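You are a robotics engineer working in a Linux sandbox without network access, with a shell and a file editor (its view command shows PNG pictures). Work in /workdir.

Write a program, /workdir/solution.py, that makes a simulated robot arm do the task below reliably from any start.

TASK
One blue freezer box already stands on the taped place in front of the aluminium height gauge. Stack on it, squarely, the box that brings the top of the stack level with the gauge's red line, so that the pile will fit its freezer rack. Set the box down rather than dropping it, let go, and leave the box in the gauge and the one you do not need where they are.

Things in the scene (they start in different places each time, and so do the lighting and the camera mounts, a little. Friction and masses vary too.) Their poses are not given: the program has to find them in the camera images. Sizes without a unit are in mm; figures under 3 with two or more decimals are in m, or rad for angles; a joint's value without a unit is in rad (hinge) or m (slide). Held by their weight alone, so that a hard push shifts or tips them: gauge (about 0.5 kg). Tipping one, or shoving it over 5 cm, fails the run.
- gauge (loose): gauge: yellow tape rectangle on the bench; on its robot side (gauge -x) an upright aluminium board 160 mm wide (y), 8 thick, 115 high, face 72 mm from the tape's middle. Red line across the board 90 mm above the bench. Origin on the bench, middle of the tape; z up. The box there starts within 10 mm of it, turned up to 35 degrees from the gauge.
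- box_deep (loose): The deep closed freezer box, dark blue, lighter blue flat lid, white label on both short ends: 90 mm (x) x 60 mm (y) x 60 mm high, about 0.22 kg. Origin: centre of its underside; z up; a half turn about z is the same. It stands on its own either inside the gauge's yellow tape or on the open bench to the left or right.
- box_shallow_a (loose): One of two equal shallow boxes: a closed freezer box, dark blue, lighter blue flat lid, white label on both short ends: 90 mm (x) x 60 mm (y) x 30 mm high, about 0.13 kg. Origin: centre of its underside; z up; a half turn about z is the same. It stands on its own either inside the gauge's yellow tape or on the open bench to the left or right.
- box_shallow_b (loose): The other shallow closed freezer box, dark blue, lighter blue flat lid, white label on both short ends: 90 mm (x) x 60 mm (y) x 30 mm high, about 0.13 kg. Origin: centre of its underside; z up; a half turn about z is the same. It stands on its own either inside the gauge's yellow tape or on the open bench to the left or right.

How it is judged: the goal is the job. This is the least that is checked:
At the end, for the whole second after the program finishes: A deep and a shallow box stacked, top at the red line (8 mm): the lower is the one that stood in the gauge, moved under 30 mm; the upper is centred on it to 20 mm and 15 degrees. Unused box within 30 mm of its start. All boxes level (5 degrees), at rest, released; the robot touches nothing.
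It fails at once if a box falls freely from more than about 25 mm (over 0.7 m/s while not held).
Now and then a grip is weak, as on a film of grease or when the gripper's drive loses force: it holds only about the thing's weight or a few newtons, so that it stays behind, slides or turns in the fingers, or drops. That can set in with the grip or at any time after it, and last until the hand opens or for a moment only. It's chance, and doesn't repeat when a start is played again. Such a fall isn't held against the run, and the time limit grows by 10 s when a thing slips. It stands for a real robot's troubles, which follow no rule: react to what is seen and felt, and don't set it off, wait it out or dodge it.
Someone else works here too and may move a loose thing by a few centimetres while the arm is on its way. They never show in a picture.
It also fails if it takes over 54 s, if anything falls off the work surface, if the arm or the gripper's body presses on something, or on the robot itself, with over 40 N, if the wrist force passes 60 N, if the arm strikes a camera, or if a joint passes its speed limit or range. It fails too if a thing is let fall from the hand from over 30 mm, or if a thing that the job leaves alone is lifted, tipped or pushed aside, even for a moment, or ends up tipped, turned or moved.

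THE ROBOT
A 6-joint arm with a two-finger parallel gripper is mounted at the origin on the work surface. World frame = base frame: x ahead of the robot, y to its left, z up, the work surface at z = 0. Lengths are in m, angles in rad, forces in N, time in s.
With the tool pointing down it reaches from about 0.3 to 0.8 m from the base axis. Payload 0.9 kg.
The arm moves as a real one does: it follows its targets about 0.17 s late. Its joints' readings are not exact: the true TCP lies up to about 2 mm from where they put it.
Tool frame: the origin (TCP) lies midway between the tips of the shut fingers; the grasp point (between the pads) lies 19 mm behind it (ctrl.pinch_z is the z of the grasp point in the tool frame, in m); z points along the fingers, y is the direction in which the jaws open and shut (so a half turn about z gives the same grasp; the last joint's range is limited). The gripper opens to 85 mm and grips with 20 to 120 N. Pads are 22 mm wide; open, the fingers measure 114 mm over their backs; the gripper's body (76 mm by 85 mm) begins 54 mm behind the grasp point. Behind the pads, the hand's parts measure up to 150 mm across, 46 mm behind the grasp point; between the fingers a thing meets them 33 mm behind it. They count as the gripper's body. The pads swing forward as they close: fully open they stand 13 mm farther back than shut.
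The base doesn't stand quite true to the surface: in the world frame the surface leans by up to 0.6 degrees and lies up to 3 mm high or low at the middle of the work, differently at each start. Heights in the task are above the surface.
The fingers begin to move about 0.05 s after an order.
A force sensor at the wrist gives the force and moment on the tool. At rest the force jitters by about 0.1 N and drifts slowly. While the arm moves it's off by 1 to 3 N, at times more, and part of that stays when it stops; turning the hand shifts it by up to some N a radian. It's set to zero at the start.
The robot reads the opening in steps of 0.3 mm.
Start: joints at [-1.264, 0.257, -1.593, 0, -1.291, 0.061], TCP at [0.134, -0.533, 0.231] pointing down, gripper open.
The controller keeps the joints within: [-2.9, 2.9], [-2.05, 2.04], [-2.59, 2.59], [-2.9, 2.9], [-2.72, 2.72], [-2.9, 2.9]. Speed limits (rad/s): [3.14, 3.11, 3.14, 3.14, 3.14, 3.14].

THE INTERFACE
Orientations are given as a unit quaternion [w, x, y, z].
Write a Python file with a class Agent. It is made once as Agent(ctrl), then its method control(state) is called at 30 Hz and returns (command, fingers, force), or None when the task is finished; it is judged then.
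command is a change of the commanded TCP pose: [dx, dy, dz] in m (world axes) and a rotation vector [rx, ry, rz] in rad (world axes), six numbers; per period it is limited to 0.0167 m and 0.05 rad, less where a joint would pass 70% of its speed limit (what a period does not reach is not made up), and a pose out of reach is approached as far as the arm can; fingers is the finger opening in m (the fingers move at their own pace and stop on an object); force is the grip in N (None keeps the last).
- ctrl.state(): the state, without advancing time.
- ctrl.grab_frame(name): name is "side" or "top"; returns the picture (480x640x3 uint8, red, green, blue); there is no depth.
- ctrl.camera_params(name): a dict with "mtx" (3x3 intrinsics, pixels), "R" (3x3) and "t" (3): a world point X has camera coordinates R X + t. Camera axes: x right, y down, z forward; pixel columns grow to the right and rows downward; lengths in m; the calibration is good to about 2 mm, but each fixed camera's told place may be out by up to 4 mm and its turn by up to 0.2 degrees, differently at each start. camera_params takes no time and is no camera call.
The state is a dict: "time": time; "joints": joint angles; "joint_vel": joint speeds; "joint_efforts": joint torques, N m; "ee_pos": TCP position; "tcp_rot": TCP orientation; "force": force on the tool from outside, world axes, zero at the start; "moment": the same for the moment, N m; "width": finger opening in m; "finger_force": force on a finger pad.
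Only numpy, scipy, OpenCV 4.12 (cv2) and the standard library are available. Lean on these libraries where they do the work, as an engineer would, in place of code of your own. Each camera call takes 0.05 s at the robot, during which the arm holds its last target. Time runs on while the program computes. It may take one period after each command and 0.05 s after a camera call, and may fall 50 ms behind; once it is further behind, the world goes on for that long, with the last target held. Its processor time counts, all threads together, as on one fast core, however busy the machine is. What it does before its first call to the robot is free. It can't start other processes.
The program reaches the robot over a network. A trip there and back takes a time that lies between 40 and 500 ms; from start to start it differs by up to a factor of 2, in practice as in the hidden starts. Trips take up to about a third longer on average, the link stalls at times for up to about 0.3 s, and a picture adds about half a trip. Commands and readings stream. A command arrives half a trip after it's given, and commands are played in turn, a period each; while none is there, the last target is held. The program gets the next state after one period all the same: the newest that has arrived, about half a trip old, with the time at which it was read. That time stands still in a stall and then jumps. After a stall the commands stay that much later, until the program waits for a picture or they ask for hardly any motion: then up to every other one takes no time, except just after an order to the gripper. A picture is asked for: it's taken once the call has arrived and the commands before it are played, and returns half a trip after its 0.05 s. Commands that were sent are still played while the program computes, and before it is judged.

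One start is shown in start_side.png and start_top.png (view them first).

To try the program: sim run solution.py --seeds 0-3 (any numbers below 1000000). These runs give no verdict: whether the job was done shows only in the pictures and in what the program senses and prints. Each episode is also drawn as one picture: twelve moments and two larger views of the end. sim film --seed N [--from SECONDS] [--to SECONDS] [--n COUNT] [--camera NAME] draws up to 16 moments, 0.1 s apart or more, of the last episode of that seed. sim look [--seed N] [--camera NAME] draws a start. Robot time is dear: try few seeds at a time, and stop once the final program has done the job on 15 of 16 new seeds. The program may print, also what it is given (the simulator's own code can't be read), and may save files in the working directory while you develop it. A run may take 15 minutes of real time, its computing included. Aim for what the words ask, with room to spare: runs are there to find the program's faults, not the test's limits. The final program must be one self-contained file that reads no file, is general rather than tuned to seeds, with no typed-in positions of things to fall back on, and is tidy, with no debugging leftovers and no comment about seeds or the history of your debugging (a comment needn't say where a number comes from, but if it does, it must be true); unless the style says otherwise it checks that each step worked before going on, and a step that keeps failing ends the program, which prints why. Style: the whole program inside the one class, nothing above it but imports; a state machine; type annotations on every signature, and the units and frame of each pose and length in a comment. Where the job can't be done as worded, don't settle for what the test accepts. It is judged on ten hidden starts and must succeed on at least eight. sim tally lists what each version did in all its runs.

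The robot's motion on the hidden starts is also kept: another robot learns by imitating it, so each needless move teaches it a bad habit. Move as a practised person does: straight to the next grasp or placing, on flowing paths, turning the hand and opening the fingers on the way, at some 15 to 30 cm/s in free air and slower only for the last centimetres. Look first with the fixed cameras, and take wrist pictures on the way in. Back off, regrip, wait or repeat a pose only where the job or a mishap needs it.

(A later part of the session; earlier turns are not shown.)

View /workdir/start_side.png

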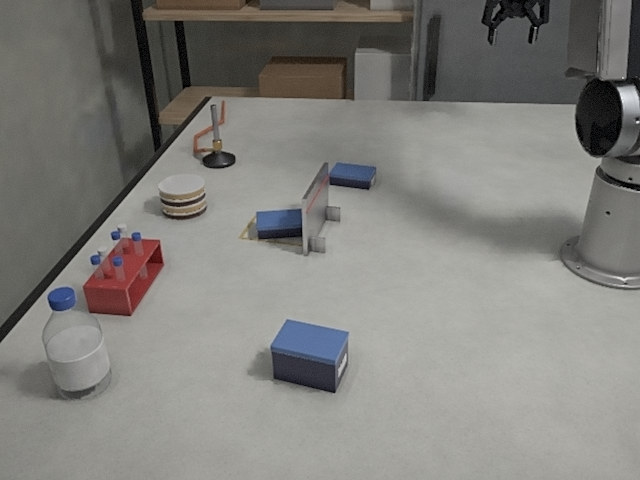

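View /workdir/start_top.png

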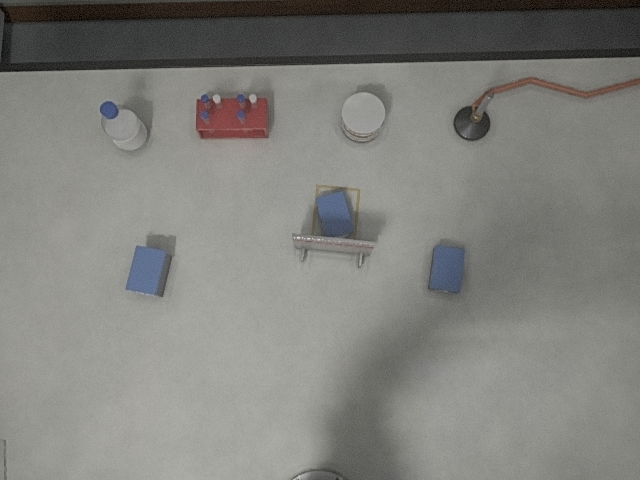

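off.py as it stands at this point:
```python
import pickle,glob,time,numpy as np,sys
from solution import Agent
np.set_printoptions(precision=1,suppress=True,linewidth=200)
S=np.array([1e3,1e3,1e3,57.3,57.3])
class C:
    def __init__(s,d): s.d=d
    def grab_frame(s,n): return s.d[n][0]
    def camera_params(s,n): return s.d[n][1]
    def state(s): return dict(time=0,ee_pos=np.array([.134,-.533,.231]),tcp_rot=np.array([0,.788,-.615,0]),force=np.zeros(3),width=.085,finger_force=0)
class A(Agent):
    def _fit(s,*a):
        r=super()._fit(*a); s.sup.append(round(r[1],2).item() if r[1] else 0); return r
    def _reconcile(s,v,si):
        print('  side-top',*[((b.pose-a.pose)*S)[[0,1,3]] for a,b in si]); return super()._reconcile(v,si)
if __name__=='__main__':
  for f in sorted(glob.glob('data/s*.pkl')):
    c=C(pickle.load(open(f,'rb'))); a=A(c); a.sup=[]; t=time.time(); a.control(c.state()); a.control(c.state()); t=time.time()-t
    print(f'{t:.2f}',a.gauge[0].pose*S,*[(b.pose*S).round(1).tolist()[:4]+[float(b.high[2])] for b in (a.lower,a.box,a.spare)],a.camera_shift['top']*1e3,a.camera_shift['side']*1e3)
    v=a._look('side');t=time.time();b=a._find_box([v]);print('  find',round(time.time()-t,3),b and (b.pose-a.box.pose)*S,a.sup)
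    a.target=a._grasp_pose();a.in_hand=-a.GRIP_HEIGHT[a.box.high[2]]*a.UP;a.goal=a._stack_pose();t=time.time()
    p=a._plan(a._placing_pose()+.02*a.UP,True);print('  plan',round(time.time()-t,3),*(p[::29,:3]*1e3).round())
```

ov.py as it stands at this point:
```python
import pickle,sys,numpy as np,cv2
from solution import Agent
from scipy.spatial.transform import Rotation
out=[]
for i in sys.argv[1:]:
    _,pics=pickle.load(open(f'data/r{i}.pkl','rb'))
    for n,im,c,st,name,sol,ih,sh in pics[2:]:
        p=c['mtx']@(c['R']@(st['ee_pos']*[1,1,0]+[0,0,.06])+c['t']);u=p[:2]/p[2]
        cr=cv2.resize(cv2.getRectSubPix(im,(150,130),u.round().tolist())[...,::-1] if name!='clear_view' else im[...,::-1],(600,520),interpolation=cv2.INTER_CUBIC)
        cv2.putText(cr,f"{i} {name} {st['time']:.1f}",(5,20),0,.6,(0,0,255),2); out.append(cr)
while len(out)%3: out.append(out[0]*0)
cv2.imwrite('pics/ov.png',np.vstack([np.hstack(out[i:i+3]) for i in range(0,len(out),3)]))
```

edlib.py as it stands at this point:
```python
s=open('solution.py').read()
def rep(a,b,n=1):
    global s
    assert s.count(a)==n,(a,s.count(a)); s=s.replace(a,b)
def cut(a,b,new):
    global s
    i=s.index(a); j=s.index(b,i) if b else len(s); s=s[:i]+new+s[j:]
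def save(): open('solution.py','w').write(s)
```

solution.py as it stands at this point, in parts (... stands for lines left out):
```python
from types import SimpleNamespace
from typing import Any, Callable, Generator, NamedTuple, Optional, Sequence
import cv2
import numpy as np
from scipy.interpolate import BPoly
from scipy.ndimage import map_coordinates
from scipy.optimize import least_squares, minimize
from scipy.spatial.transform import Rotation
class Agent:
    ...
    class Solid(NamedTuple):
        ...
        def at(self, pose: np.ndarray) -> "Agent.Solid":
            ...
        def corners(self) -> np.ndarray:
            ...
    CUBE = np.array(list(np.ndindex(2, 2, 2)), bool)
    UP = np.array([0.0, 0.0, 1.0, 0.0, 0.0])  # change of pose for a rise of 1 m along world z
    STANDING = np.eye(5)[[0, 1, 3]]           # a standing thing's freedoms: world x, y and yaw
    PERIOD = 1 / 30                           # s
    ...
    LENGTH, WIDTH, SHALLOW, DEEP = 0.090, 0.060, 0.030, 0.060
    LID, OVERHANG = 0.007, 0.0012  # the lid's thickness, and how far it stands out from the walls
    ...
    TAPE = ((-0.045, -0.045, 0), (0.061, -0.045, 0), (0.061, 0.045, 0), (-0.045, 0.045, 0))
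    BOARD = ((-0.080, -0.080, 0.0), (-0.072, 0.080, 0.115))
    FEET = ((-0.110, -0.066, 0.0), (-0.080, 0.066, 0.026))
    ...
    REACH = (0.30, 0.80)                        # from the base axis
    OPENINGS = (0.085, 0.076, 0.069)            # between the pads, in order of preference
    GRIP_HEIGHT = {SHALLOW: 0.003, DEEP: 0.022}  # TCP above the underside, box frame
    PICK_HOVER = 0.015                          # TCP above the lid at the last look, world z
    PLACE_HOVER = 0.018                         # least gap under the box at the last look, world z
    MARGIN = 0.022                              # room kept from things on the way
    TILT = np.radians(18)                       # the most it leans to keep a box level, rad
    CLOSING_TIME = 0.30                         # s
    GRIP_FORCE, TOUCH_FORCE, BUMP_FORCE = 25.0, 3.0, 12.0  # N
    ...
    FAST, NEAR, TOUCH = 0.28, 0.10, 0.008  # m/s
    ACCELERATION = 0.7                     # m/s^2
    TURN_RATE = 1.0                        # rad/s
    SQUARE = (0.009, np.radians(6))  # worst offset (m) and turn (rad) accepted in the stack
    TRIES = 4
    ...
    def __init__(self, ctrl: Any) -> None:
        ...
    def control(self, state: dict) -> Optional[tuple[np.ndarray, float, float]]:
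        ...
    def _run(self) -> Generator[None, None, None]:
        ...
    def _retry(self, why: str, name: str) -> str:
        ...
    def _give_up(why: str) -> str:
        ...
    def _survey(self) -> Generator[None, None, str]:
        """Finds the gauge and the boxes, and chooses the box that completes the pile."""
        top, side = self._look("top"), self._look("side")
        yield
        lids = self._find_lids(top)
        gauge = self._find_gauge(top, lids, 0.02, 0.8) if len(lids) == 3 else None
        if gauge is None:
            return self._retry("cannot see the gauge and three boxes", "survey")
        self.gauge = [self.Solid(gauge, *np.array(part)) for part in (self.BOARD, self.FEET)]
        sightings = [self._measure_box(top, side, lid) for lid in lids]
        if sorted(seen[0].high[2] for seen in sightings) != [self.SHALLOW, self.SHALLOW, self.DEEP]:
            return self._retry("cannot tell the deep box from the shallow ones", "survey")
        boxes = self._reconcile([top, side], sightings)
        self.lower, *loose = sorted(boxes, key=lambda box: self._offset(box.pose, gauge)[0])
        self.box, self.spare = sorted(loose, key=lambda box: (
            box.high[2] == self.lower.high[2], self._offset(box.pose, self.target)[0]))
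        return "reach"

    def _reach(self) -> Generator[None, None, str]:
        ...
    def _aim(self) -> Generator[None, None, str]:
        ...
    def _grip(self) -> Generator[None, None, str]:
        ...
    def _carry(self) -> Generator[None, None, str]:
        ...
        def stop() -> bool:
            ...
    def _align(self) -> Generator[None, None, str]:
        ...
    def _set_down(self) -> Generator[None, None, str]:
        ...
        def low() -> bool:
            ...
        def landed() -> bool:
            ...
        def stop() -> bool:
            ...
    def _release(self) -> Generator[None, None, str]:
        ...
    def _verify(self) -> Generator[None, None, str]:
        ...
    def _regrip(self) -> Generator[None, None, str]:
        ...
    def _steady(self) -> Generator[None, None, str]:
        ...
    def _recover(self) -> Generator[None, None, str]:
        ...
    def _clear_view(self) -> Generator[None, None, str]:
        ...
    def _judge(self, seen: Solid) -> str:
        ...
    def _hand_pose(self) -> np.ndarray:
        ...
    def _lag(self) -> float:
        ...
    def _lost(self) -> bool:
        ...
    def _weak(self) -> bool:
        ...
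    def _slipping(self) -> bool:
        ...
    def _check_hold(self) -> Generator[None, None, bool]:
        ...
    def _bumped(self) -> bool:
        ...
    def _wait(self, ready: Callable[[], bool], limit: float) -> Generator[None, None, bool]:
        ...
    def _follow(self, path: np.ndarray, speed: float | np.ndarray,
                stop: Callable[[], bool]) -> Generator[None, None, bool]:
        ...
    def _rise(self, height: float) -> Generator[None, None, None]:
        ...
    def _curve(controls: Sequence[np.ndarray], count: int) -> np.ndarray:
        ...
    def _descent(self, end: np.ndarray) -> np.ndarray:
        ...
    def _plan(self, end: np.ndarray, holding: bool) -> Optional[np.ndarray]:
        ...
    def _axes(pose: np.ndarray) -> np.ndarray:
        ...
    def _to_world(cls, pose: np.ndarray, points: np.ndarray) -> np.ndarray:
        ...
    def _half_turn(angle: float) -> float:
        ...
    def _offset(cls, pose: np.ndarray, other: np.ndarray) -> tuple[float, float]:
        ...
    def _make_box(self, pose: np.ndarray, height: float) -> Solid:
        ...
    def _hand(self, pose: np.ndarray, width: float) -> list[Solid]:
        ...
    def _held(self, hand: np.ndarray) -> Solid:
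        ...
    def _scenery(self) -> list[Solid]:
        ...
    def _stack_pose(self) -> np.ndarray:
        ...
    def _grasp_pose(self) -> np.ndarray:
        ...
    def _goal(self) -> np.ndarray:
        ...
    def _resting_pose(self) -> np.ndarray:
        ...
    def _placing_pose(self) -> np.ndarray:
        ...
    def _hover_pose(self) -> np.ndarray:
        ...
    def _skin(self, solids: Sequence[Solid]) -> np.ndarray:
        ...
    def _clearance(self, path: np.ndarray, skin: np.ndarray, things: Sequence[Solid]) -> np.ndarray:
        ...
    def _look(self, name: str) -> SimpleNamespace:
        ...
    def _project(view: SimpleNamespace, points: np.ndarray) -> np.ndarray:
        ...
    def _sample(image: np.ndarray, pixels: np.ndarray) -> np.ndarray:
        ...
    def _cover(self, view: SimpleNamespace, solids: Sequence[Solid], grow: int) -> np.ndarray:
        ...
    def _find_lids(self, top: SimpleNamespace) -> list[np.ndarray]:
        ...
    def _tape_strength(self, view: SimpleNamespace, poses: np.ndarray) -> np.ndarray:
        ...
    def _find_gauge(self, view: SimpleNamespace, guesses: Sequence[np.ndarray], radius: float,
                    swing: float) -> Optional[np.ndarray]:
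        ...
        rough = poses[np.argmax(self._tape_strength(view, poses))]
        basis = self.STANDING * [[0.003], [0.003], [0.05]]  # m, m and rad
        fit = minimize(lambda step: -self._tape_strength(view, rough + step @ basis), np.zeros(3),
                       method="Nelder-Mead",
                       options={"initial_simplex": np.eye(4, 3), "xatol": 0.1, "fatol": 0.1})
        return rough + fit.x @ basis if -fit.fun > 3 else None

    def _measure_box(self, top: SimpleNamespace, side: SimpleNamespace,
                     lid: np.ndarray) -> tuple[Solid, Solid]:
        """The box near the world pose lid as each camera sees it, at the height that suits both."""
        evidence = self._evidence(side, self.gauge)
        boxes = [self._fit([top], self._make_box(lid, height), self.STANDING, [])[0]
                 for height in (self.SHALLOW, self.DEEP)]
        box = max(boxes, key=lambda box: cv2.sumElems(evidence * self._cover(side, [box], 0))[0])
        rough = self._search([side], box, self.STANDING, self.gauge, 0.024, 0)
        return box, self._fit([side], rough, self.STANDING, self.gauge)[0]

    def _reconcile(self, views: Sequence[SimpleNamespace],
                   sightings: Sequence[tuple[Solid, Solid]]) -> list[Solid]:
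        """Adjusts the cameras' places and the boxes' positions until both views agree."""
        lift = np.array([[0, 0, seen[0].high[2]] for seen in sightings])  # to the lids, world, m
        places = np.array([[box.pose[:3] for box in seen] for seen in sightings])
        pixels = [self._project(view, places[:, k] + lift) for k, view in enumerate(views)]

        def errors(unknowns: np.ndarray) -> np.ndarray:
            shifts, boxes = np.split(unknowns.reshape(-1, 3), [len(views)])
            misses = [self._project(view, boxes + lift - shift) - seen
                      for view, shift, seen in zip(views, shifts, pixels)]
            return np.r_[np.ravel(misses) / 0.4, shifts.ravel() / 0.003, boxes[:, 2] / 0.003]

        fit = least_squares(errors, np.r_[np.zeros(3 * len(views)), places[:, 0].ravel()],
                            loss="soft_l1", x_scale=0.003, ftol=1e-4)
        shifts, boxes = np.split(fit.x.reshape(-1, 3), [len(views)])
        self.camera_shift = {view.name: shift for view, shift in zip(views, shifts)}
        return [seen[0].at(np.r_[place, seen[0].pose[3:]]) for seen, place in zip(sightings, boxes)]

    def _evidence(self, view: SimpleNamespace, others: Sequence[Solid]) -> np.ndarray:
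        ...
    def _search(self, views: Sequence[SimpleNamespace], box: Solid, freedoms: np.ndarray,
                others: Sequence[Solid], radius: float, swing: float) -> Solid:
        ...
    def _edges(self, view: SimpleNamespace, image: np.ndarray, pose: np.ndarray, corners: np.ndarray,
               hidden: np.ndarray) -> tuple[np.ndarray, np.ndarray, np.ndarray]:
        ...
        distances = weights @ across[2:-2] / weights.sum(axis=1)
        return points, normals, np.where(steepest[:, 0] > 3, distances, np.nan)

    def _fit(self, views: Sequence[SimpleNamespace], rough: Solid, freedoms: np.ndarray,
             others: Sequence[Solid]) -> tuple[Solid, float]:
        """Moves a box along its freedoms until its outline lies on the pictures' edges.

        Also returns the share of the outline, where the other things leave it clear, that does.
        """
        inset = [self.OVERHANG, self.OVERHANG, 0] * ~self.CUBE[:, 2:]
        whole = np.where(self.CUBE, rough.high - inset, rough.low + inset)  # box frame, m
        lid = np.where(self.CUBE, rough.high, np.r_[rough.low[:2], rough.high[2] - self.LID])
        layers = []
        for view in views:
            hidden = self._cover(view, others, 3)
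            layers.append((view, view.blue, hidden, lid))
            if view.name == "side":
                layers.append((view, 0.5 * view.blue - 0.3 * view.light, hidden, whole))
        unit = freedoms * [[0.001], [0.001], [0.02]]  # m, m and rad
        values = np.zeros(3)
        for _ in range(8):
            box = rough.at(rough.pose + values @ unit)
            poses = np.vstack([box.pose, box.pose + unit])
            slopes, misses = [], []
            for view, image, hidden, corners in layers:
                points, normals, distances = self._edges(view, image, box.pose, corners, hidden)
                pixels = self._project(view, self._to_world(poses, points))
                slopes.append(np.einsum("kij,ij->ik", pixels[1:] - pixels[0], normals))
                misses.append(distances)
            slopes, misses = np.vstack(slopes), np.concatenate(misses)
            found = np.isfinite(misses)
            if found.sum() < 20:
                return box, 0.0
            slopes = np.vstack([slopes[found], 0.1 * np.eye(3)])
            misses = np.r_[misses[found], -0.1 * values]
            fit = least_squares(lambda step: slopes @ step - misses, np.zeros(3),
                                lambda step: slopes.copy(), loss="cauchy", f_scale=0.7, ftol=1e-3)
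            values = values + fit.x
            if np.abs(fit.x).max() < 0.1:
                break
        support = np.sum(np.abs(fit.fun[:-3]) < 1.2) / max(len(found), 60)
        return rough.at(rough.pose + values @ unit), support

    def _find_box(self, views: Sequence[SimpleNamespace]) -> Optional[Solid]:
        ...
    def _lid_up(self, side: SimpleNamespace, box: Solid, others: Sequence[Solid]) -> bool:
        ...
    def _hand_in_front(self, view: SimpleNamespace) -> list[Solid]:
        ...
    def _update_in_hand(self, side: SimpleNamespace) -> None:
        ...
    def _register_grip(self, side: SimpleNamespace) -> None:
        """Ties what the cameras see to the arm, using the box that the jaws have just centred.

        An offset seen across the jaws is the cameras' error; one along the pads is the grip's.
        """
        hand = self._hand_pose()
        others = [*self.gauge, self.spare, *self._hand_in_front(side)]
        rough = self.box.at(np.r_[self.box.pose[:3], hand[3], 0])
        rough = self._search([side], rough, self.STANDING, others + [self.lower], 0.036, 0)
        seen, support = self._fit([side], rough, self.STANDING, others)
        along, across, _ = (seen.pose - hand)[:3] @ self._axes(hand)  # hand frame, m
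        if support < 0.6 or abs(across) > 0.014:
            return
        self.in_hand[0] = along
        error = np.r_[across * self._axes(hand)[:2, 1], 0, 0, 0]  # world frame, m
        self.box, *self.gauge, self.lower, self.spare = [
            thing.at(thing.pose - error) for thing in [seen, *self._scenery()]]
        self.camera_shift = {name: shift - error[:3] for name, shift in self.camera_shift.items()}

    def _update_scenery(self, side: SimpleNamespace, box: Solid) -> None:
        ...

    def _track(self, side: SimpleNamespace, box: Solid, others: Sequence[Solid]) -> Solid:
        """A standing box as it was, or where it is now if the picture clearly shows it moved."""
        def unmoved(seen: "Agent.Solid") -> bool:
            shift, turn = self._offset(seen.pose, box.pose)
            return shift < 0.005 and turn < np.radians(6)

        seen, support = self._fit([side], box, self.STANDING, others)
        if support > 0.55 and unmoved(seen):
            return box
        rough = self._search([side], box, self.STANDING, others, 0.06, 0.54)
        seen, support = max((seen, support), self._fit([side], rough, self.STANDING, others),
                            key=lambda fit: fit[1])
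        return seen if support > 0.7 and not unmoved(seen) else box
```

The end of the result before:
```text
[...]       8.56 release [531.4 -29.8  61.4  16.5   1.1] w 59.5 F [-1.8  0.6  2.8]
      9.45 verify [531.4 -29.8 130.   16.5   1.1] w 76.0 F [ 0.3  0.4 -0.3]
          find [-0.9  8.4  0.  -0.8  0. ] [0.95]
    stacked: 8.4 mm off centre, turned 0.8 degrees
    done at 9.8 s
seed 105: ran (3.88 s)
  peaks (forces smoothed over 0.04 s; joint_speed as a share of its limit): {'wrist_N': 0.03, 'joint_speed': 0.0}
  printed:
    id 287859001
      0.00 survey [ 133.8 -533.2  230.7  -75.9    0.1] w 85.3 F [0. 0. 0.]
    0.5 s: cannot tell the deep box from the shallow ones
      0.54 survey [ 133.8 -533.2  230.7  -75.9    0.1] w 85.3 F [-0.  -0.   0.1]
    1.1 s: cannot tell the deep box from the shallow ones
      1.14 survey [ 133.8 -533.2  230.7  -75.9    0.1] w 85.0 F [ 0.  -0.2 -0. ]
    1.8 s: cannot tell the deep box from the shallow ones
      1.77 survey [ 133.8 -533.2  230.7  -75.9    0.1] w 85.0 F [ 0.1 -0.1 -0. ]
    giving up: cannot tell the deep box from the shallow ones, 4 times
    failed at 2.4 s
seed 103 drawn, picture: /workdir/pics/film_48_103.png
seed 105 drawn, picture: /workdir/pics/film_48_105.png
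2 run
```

```bash
cd /workdir; cat > cl.py <<'E'
from off import *
def scenes():
    seen=set()
    for f in sorted(glob.glob('data/[sr]*.pkl')):
        d=pickle.load(open(f,'rb'))
        if isinstance(d,tuple): d={p[0]:(p[1],p[2]) for p in d[1][:2]}
        k=tuple(d['top'][1]['t'])
        if k not in seen: seen.add(k); yield f,C(d)
if __name__=='__main__':
  for f,c in scenes():
    a=Agent(c); top,side=a._look('top'),a._look('side'); lids=a._find_lids(top); g=a._find_gauge(top,lids,.02,.8); a.gauge=[a.Solid(g,*np.array(p)) for p in (a.BOARD,a.FEET)]
    ev=a._evidence(side,a.gauge); o=[]
    for l in sorted(lids,key=lambda l:l[1]):
        r=[]
        for h in (.03,.06):
            b=a._fit([top],a._make_box(l,h),a.STANDING,[])[0]
            b2,s=a._fit([side],a._search([side],b,a.STANDING,a.gauge,.033,0),a.STANDING,a.gauge)
            r.append(((ev*a._cover(side,[b],0)).sum(),(ev*a._cover(side,[b2],0)).sum(),s,(b2.pose-b.pose)[1]*1e3))
        o.append(f'{r[1][0]/r[0][0]:5.2f} {r[1][1]/r[0][1]:5.2f} {r[1][2]-r[0][2]:5.2f} dy{r[int(r[1][2]>r[0][2])][3]:4.0f}')
    print(f[5:12],' | '.join(o))
E
python3 cl.py; cat > r3.py <<'E'
from off import *
pics=pickle.load(open('data/r292877664.pkl','rb'))[1]
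c=C({p[0]:(p[1],p[2]) for p in pics[:2]}); a=A(c);a.sup=[];a.control(c.state());a.control(c.state());print(a.sup)
class P(Agent):
    def _fit(s,*a):
        r=super()._fit(*a); print('   ',r[0].pose*S,r[1]); return r
for n,im,c,st,name,sol,ih,sh in pics[2:]:
    class K:
        grab_frame=lambda s,n:im; camera_params=lambda s,n:c; state=lambda s:st
    a=P(K()); a.lower,a.box,a.spare,*a.gauge=[a.Solid(*x) for x in sol]; a.in_hand=ih; a.camera_shift=sh; v=a._look(n)
    print(name,a.lower.pose*S,a.box.pose*S,a._hand_pose()*S,sh['side']*1e3)
    if name=='grip': a._update_scenery(v,a.box); a._register_grip(v)
    if name=='verify': a._update_scenery(v,a._find_box([v]))
E
python3 r3.py; python3 ov.py 292877664
```

View /workdir/pics/ov.png

```text
r002396  1.45  1.42  0.21 dy   4 |  0.77  0.75 -0.76 dy  -2 |  0.68  0.79 -0.70 dy  -3
r003700  0.69  0.72 -0.25 dy   9 |  0.76  0.74 -0.72 dy   1 |  1.92  1.40  0.35 dy  -5
r004554  0.70  0.72 -0.70 dy  17 |  0.69  0.77 -0.71 dy  10 |  1.76  1.38  0.48 dy   3
r005335  0.76  0.71 -0.33 dy  -4 |  1.69  1.48  0.57 dy  -2 |  0.76  0.79 -0.81 dy  -3
r287859  1.56  1.52  0.57 dy -14 |  1.07  0.79 -0.72 dy -11 |  1.08  0.80 -0.71 dy -10
r292877  0.59  0.93 -0.32 dy   1 |  1.71  1.50  0.25 dy  -0 |  0.73  0.80 -0.61 dy  -1
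r300237  0.71  0.74 -0.69 dy  18 |  1.56  1.40  0.07 dy  18 |  0.59  0.78 -0.70 dy  11
r321572  1.62  1.64  0.65 dy   1 |  0.77  0.76 -0.72 dy  -0 |  0.84  0.79 -0.71 dy  -2
r365870  0.77  0.78 -0.60 dy  -9 |  1.61  1.38  0.37 dy  -3 |  0.57  0.78 -0.53 dy   2
r373191  1.55  1.32  0.18 dy   1 |  0.60  0.65 -0.74 dy   2 |  0.52  0.81 -0.73 dy   3
r398111  0.75  0.73 -0.65 dy   1 |  1.68  1.40  0.25 dy  -1 |  0.82  0.81 -0.68 dy  -3
r449792  0.72  0.68 -0.33 dy  -8 |  0.69  0.77 -0.63 dy  -3 |  1.51  1.45  0.34 dy   1
r556209  0.53  0.80 -0.26 dy  12 |  0.60  0.71 -0.66 dy   9 |  1.75  1.35  0.27 dy   2
r580614  0.49  0.73 -0.26 dy   4 |  1.80  1.08  0.22 dy   4 |  0.57  0.73 -0.74 dy   3
r591184  1.60  1.54  0.25 dy   3 |  0.70  0.79 -0.70 dy   3 |  0.58  0.67 -0.43 dy   4
r603014  0.60  0.74 -0.70 dy  11 |  0.72  0.75 -0.71 dy   3 |  1.87  1.41  0.37 dy  -2
r709710  0.69  0.56 -0.33 dy  -7 |  0.73  0.66 -0.73 dy  -3 |  1.86  1.43  0.64 dy  -3
r769139  0.69  0.60 -0.38 dy  -4 |  0.70  0.76 -0.66 dy  -4 |  1.77  1.41  0.35 dy  -3
r815265  0.52  0.64 -0.73 dy   5 |  0.59  0.68 -0.71 dy   6 |  1.89  1.31  0.23 dy   3
s179918  0.63  0.52 -0.37 dy  -6 |  0.69  0.75 -0.70 dy  -4 |  1.67  1.42  0.28 dy  -1
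s179918  0.68  0.76 -0.64 dy  12 |  0.67  0.74 -0.62 dy   6 |  1.86  1.35  0.39 dy   1
  side-top [-1.3  1.   1. ] [-2.6 -1.4 -0.6] [-1.8 -0.2 -0.5]
[1.0, 1.0, 1.0, 1.0, 1.0, 0.98, 1.0, 1.0, 0.94]
aim [533.8 -29.1   0.   16.5   0. ] [ 506.8 -269.2   -0.4  -11.2    0. ] [ 505.1 -269.8   47.1  -11.4    0. ] [0.9 0.3 0.3]
grip [533.8 -29.1   0.   16.5   0. ] [ 506.8 -269.2   -0.4  -11.2    0. ] [ 507.3 -269.8    4.   -11.2   -0.1] [0.9 0.3 0.3]
    [533.8 -29.4   0.   16.1   0. ] 0.9337016574585635
    [535.1 311.3   0.6   6.7   0. ] 0.9875
    [ 508.9 -262.    -0.4  -10.5    0. ] 0.43333333333333335
align [533.8 -29.1   0.   16.5   0. ] [ 506.8 -269.2   -0.4  -11.2    0. ] [534.  -30.   88.8  16.4  -0.1] [0.9 0.3 0.3]
verify [533.8 -29.1   0.   16.5   0. ] [533.8 -29.1  60.   16.5   0. ] [531.5 -30.3 128.2  16.5   1. ] [0.9 0.3 0.3]
    [532.9 -20.8  60.   15.7   0. ] 0.9548387096774194
    [532.6 -31.4   0.   12.4   0. ] 0.9
    [535.  311.3   0.6   6.6   0. ] 0.9958333333333333
```

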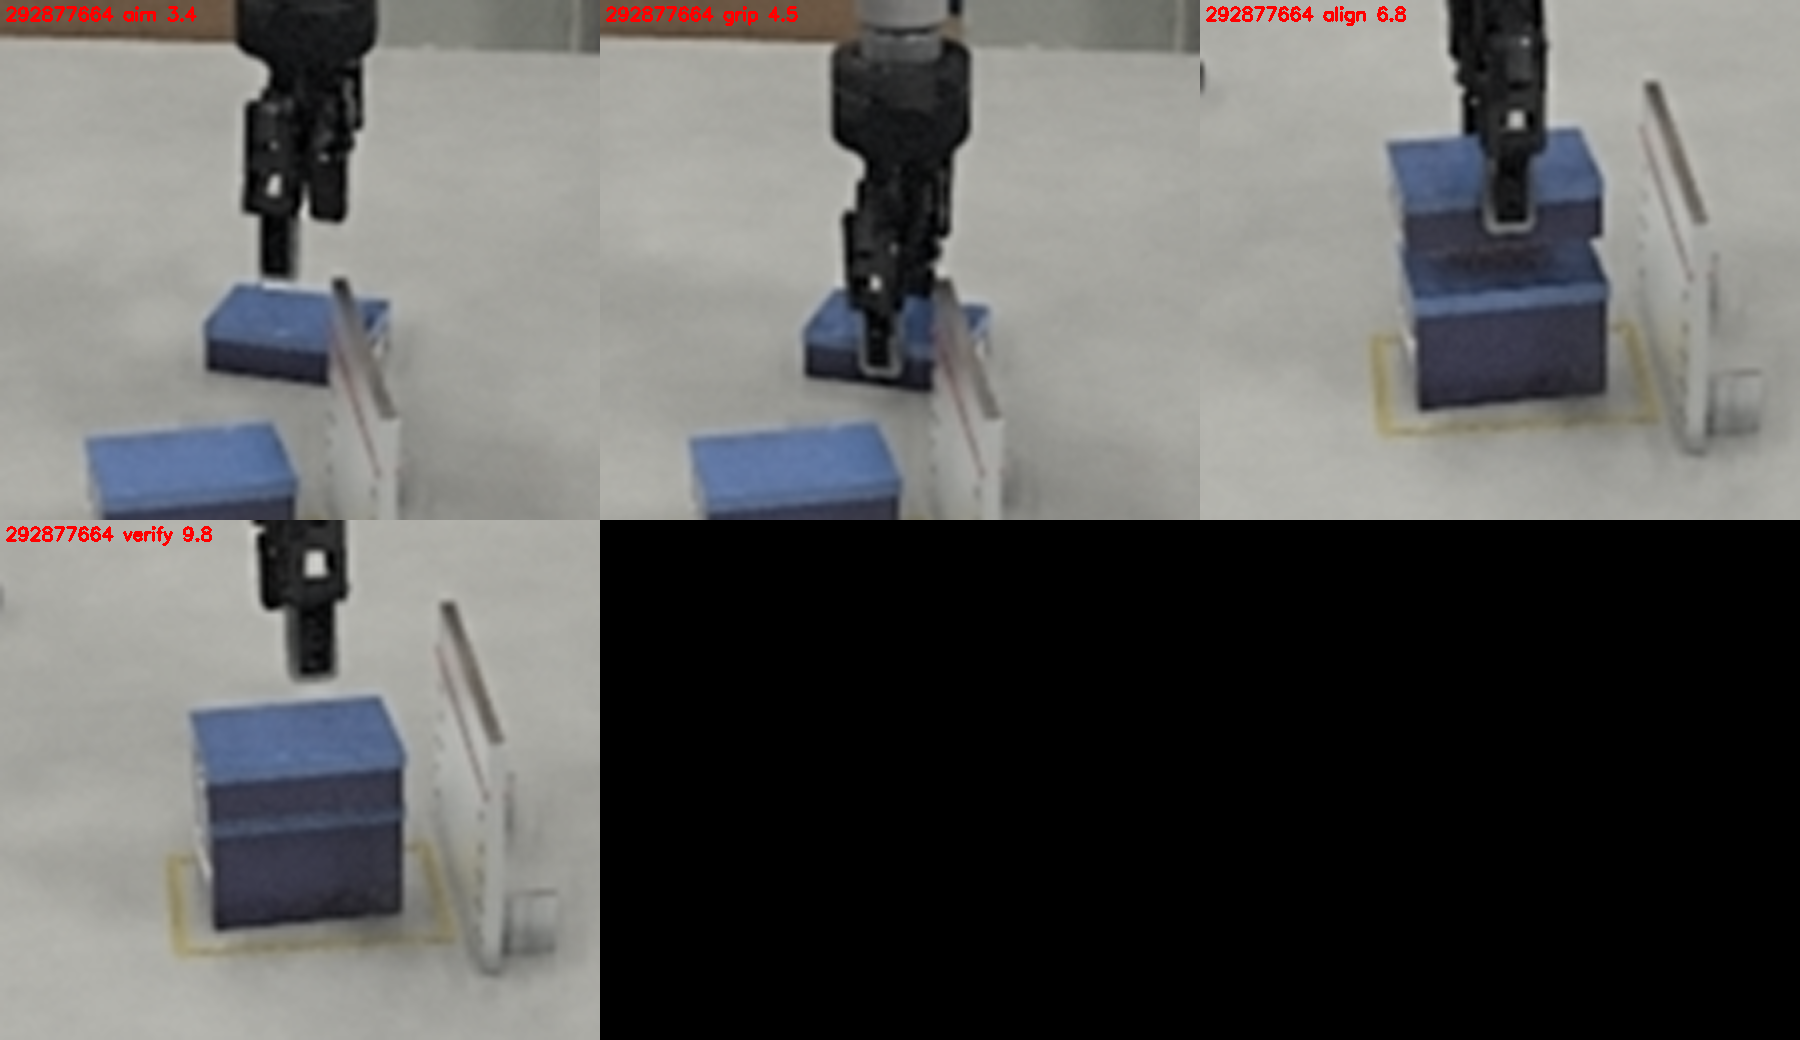

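```bash
cd /workdir; python3 - <<'E'
from edlib import *
cut("        sightings = [self._measure_box","        boxes = self._reconcile",'''        shallow, deep = ([self._measure_box(top, side, lid, height) for lid in lids]
                         for height in (self.SHALLOW, self.DEEP))
        gains = np.array([tall[1] - flat[1] for flat, tall in zip(shallow, deep)])
        if np.diff(np.sort(gains))[-1] < 0.2:
            return self._retry("cannot tell the deep box from the shallow ones", "survey")
        sightings = [(deep if k == np.argmax(gains) else shallow)[k][0] for k in range(len(lids))]
''')
cut("    def _measure_box(","    def _reconcile(",'''    def _measure_box(self, top: SimpleNamespace, side: SimpleNamespace, lid: np.ndarray,
                     height: float) -> tuple[tuple[Solid, Solid], float]:
        """A box of this height, m, near the world pose lid, as each camera sees it.

        Also returns a score for how well that height suits the side view.
        """
        from_top, _ = self._fit([top], self._make_box(lid, height), self.STANDING, [])
        rough = self._search([side], from_top, self.STANDING, self.gauge, 0.033, 0)
        from_side, support = self._fit([side], rough, self.STANDING, self.gauge)
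        blue = np.sum(self._evidence(side, self.gauge) * self._cover(side, [from_side], 0))
        return (from_top, from_side), support + np.log(max(blue, 1))

''')
rep("""             others: Sequence[Solid]) -> tuple[Solid, float]:""","""             others: Sequence[Solid], enough: int = 60) -> tuple[Solid, float]:""")
rep("""leave it clear, that does.
""","""leave it clear, that does.
        The share is marked down if fewer than enough outline points show.
""")
rep("max(len(found), 60)","max(len(found), enough)"); rep("found.sum() < 20","found.sum() < enough / 3")
rep("""self.STANDING, others)
        along,""","""self.STANDING, others, enough=24)
        along,""")
save()
E
cat > ck.py <<'E'
from cl import *
for f,c in scenes():
    a=Agent(c);a.control(c.state());t=time.time();a.control(c.state());print(f[5:12],a.lower.high[2],a.box.high[2],round(a.box.pose[1],2),round(time.time()-t,2),end=' | ')
E
OMP_NUM_THREADS=1 python3 ck.py; echo; sim run solution.py --seeds 103,105 | grep -v drawn; sim run solution.py --seeds 200-207
```

```text
r002396 0.03 0.06 -0.32 0.12 | r003700 0.03 0.06 0.34 0.11 | r004554 0.03 0.06 0.32 0.11 | r005335 0.06 0.03 -0.28 0.11 | r287859 0.03 0.06 -0.32 0.1 | r292877 0.06 0.03 -0.27 0.12 | r300237 0.06 0.03 -0.28 0.1 | r321572 0.03 0.06 -0.33 0.1 | r365870 0.06 0.03 -0.32 0.11 | r373191 0.03 0.06 -0.32 0.13 | r398111 0.06 0.03 -0.31 0.11 | r449792 0.03 0.06 0.3 0.11 | r556209 0.03 0.06 0.34 0.12 | r580614 0.06 0.03 -0.29 0.12 | r591184 0.03 0.06 -0.3 0.11 | r603014 0.03 0.06 0.34 0.1 | r709710 0.03 0.06 0.31 0.12 | r769139 0.03 0.06 0.28 0.12 | r815265 0.03 0.06 0.31 0.1 | s179918 0.03 0.06 0.32 0.11 | s179918 0.03 0.06 0.35 0.1 | 
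seed 103: ran (10.87 s, 0.05 s of it while the program computed)
  peaks (forces smoothed over 0.04 s; joint_speed as a share of its limit): {'wrist_N': 17.02, 'joint_speed': 0.14}
  printed:
    stacked: 1.7 mm off centre, turned 1.2 degrees
    done at 9.4 s
seed 105: ran (12.95 s, 0.11 s of it while the program computed)
  peaks (forces smoothed over 0.04 s; joint_speed as a share of its limit): {'wrist_N': 14.84, 'joint_speed': 0.16}; upsets: ['box_shallow_a was moved 29 mm at 6.3 s']
  printed:
    7.5 s: the box in the gauge has been moved
    stacked: 3.7 mm off centre, turned 1.2 degrees
    done at 11.5 s
2 run
seed 200: ran (13.02 s, 0.07 s of it while the program computed)
  peaks (forces smoothed over 0.04 s; joint_speed as a share of its limit): {'wrist_N': 18.75, 'joint_speed': 0.21}
  printed:
    stacked: 0.6 mm off centre, turned 1.3 degrees
    done at 11.5 s
seed 201: ran (12.12 s, 0.06 s of it while the program computed)
  peaks (forces smoothed over 0.04 s; joint_speed as a share of its limit): {'wrist_N': 16.86, 'joint_speed': 0.14}
  printed:
    stacked: 0.3 mm off centre, turned 0.9 degrees
    done at 10.6 s
seed 202: ran (13.95 s, 0.12 s of it while the program computed)
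  peaks (forces smoothed over 0.04 s; joint_speed as a share of its limit): {'wrist_N': 24.15, 'joint_speed': 0.2}
  printed:
    stacked: 0.1 mm off centre, turned 0.2 degrees
    done at 12.4 s
seed 203: ran (12.32 s, 0.12 s of it while the program computed)
  peaks (forces smoothed over 0.04 s; joint_speed as a share of its limit): {'wrist_N': 16.17, 'joint_speed': 0.16}; upsets: ['box_shallow_a was moved 23 mm at 6.0 s']
  printed:
    7.0 s: the box in the gauge has been moved
    stacked: 1.7 mm off centre, turned 1.3 degrees
    done at 10.9 s
seed 204: ran (11.93 s, 0.07 s of it while the program computed)
  peaks (forces smoothed over 0.04 s; joint_speed as a share of its limit): {'wrist_N': 19.92, 'joint_speed': 0.17}
  printed:
    stacked: 1.4 mm off centre, turned 0.5 degrees
    done at 10.4 s
seed 205: ran (14.49 s, 0.11 s of it while the program computed)
  peaks (forces smoothed over 0.04 s; joint_speed as a share of its limit): {'wrist_N': 18.7, 'joint_speed': 0.26}; upsets: ['box_shallow_a was moved 21 mm at 3.0 s']
  printed:
    4.0 s: the box has been moved
    6.3 s: the grip is too weak to lift the box
    stacked: 0.8 mm off centre, turned 0.3 degrees
    done at 13.0 s
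seed 206: ran (10.83 s, 0.07 s of it while the program computed)
  peaks (forces smoothed over 0.04 s; joint_speed as a share of its limit): {'wrist_N': 13.56, 'joint_speed': 0.15}
  printed:
    stacked: 2.3 mm off centre, turned 0.2 degrees
    done at 9.4 s
seed 207: ran (12.15 s, 0.05 s of it while the program computed)
  peaks (forces smoothed over 0.04 s; joint_speed as a share of its limit): {'wrist_N': 21.21, 'joint_speed': 0.2}; upsets: ['box_shallow_a was moved 16 mm at 2.3 s']
  printed:
    3.6 s: the box has been moved
    stacked: 0.8 mm off centre, turned 0.2 degrees
    done at 10.7 s
seed 200 drawn, picture: /workdir/pics/film_58_200.png
seed 201 drawn, picture: /workdir/pics/film_58_201.png
seed 202 drawn, picture: /workdir/pics/film_58_202.png
seed 203 drawn, picture: /workdir/pics/film_58_203.png
seed 204 drawn, picture: /workdir/pics/film_58_204.png
seed 205 drawn, picture: /workdir/pics/film_58_205.png
seed 206 drawn, picture: /workdir/pics/film_58_206.png
seed 207 drawn, picture: /workdir/pics/film_58_207.png
8 run
```

```bash
cd /workdir; sim run solution.py --seeds 208-215 | grep -v drawn; sim tally | tail -4; python3 - <<'E'
import cv2,glob,numpy as np
o=[]
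for s in range(200,216):
    im=cv2.imread(sorted(glob.glob(f'pics/film_*_{s}.png'))[-1])[770:1080,740:1040]
    im=cv2.resize(im,None,fx=1.5,fy=1.5,interpolation=2); cv2.putText(im,str(s),(5,25),0,.8,(0,0,255),2); o.append(im)
cv2.imwrite('pics/ends.png',np.vstack([np.hstack(o[i:i+4]) for i in range(0,16,4)]))
E
```

View /workdir/pics/ends.png

```text
seed 208: ran (11.03 s, 0.07 s of it while the program computed)
  peaks (forces smoothed over 0.04 s; joint_speed as a share of its limit): {'wrist_N': 11.49, 'joint_speed': 0.18}
  printed:
    stacked: 1.1 mm off centre, turned 1.6 degrees
    done at 9.6 s
seed 209: ran (11.24 s, 0.07 s of it while the program computed)
  peaks (forces smoothed over 0.04 s; joint_speed as a share of its limit): {'wrist_N': 18.86, 'joint_speed': 0.22}
  printed:
    stacked: 1.3 mm off centre, turned 1.0 degrees
    done at 9.8 s
seed 210: ran (11.87 s, 0.12 s of it while the program computed)
  peaks (forces smoothed over 0.04 s; joint_speed as a share of its limit): {'wrist_N': 18.35, 'joint_speed': 0.22}
  printed:
    stacked: 1.1 mm off centre, turned 0.7 degrees
    done at 10.4 s
seed 211: ran (11.87 s, 0.13 s of it while the program computed)
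  peaks (forces smoothed over 0.04 s; joint_speed as a share of its limit): {'wrist_N': 17.05, 'joint_speed': 0.15}; upsets: ['box_shallow_a was moved 22 mm at 2.6 s']
  printed:
    3.6 s: the box has been moved
    stacked: 1.5 mm off centre, turned 0.7 degrees
    done at 10.4 s
seed 212: ran (12.93 s, 0.05 s of it while the program computed)
  peaks (forces smoothed over 0.04 s; joint_speed as a share of its limit): {'wrist_N': 16.69, 'joint_speed': 0.2}
  printed:
    stacked: 0.2 mm off centre, turned 1.1 degrees
    done at 11.5 s
seed 213: ran (12.21 s)
  peaks (forces smoothed over 0.04 s; joint_speed as a share of its limit): {'wrist_N': 22.84, 'joint_speed': 0.15}
  printed:
    stacked: 1.6 mm off centre, turned 0.4 degrees
    done at 10.7 s
seed 214: ran (11.56 s, 0.06 s of it while the program computed)
  peaks (forces smoothed over 0.04 s; joint_speed as a share of its limit): {'wrist_N': 16.64, 'joint_speed': 0.15}; upsets: ['box_shallow_a was moved 24 mm at 2.3 s']
  printed:
    3.5 s: the box has been moved
    stacked: 0.6 mm off centre, turned 0.8 degrees
    done at 10.1 s
seed 215: ran (12.53 s, 0.05 s of it while the program computed)
  peaks (forces smoothed over 0.04 s; joint_speed as a share of its limit): {'wrist_N': 19.46, 'joint_speed': 0.17}
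  printed:
    stacked: 3.2 mm off centre, turned 0.3 degrees
    done at 11.0 s
8 run
version 10, inj.py: 1 runs, on seeds 7; peak wrist force 17 N, highest fall 0 mm, largest shift of a thing to be left alone 0 mm
version 11, solution.py: 8 runs, on seeds 100-107; peak wrist force 25 N, highest fall 0 mm, largest shift of a thing to be left alone 0 mm
version 12, dbg.py: 2 runs, on seeds 103,105; peak wrist force 16 N, highest fall 0 mm, largest shift of a thing to be left alone 0 mm
version 13, solution.py as it stands: 18 runs, on seeds 103,105,200-215; peak wrist force 24 N, highest fall 0 mm, largest shift of a thing to be left alone 0 mm
```

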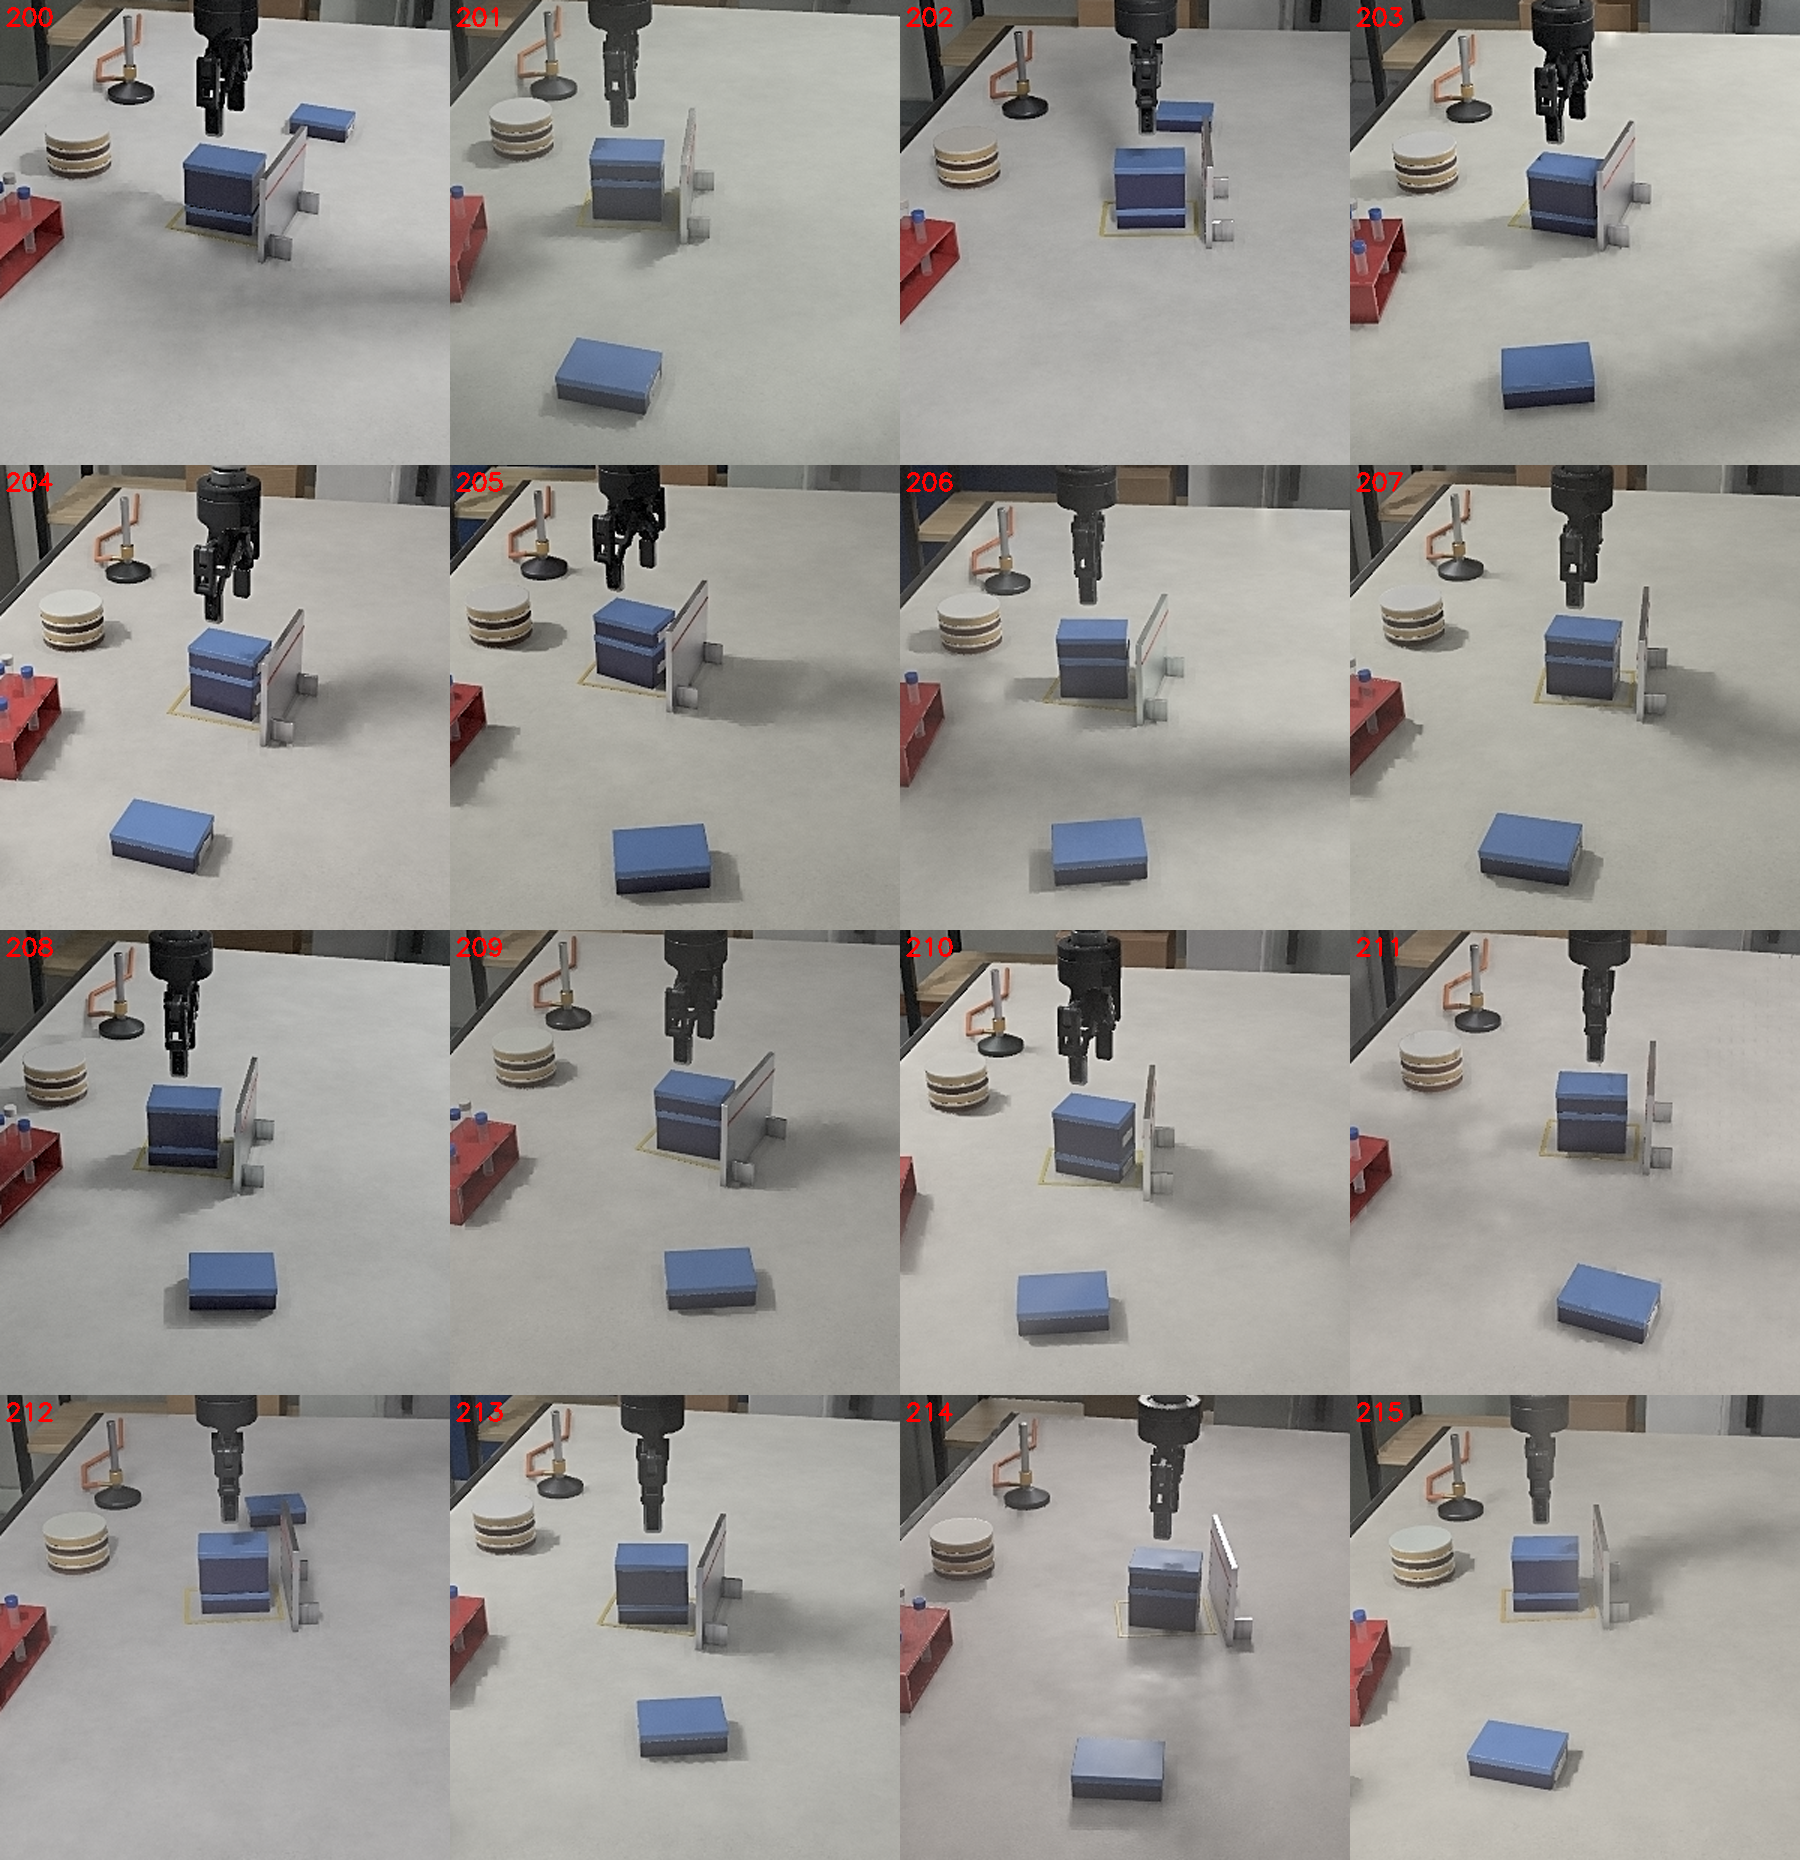

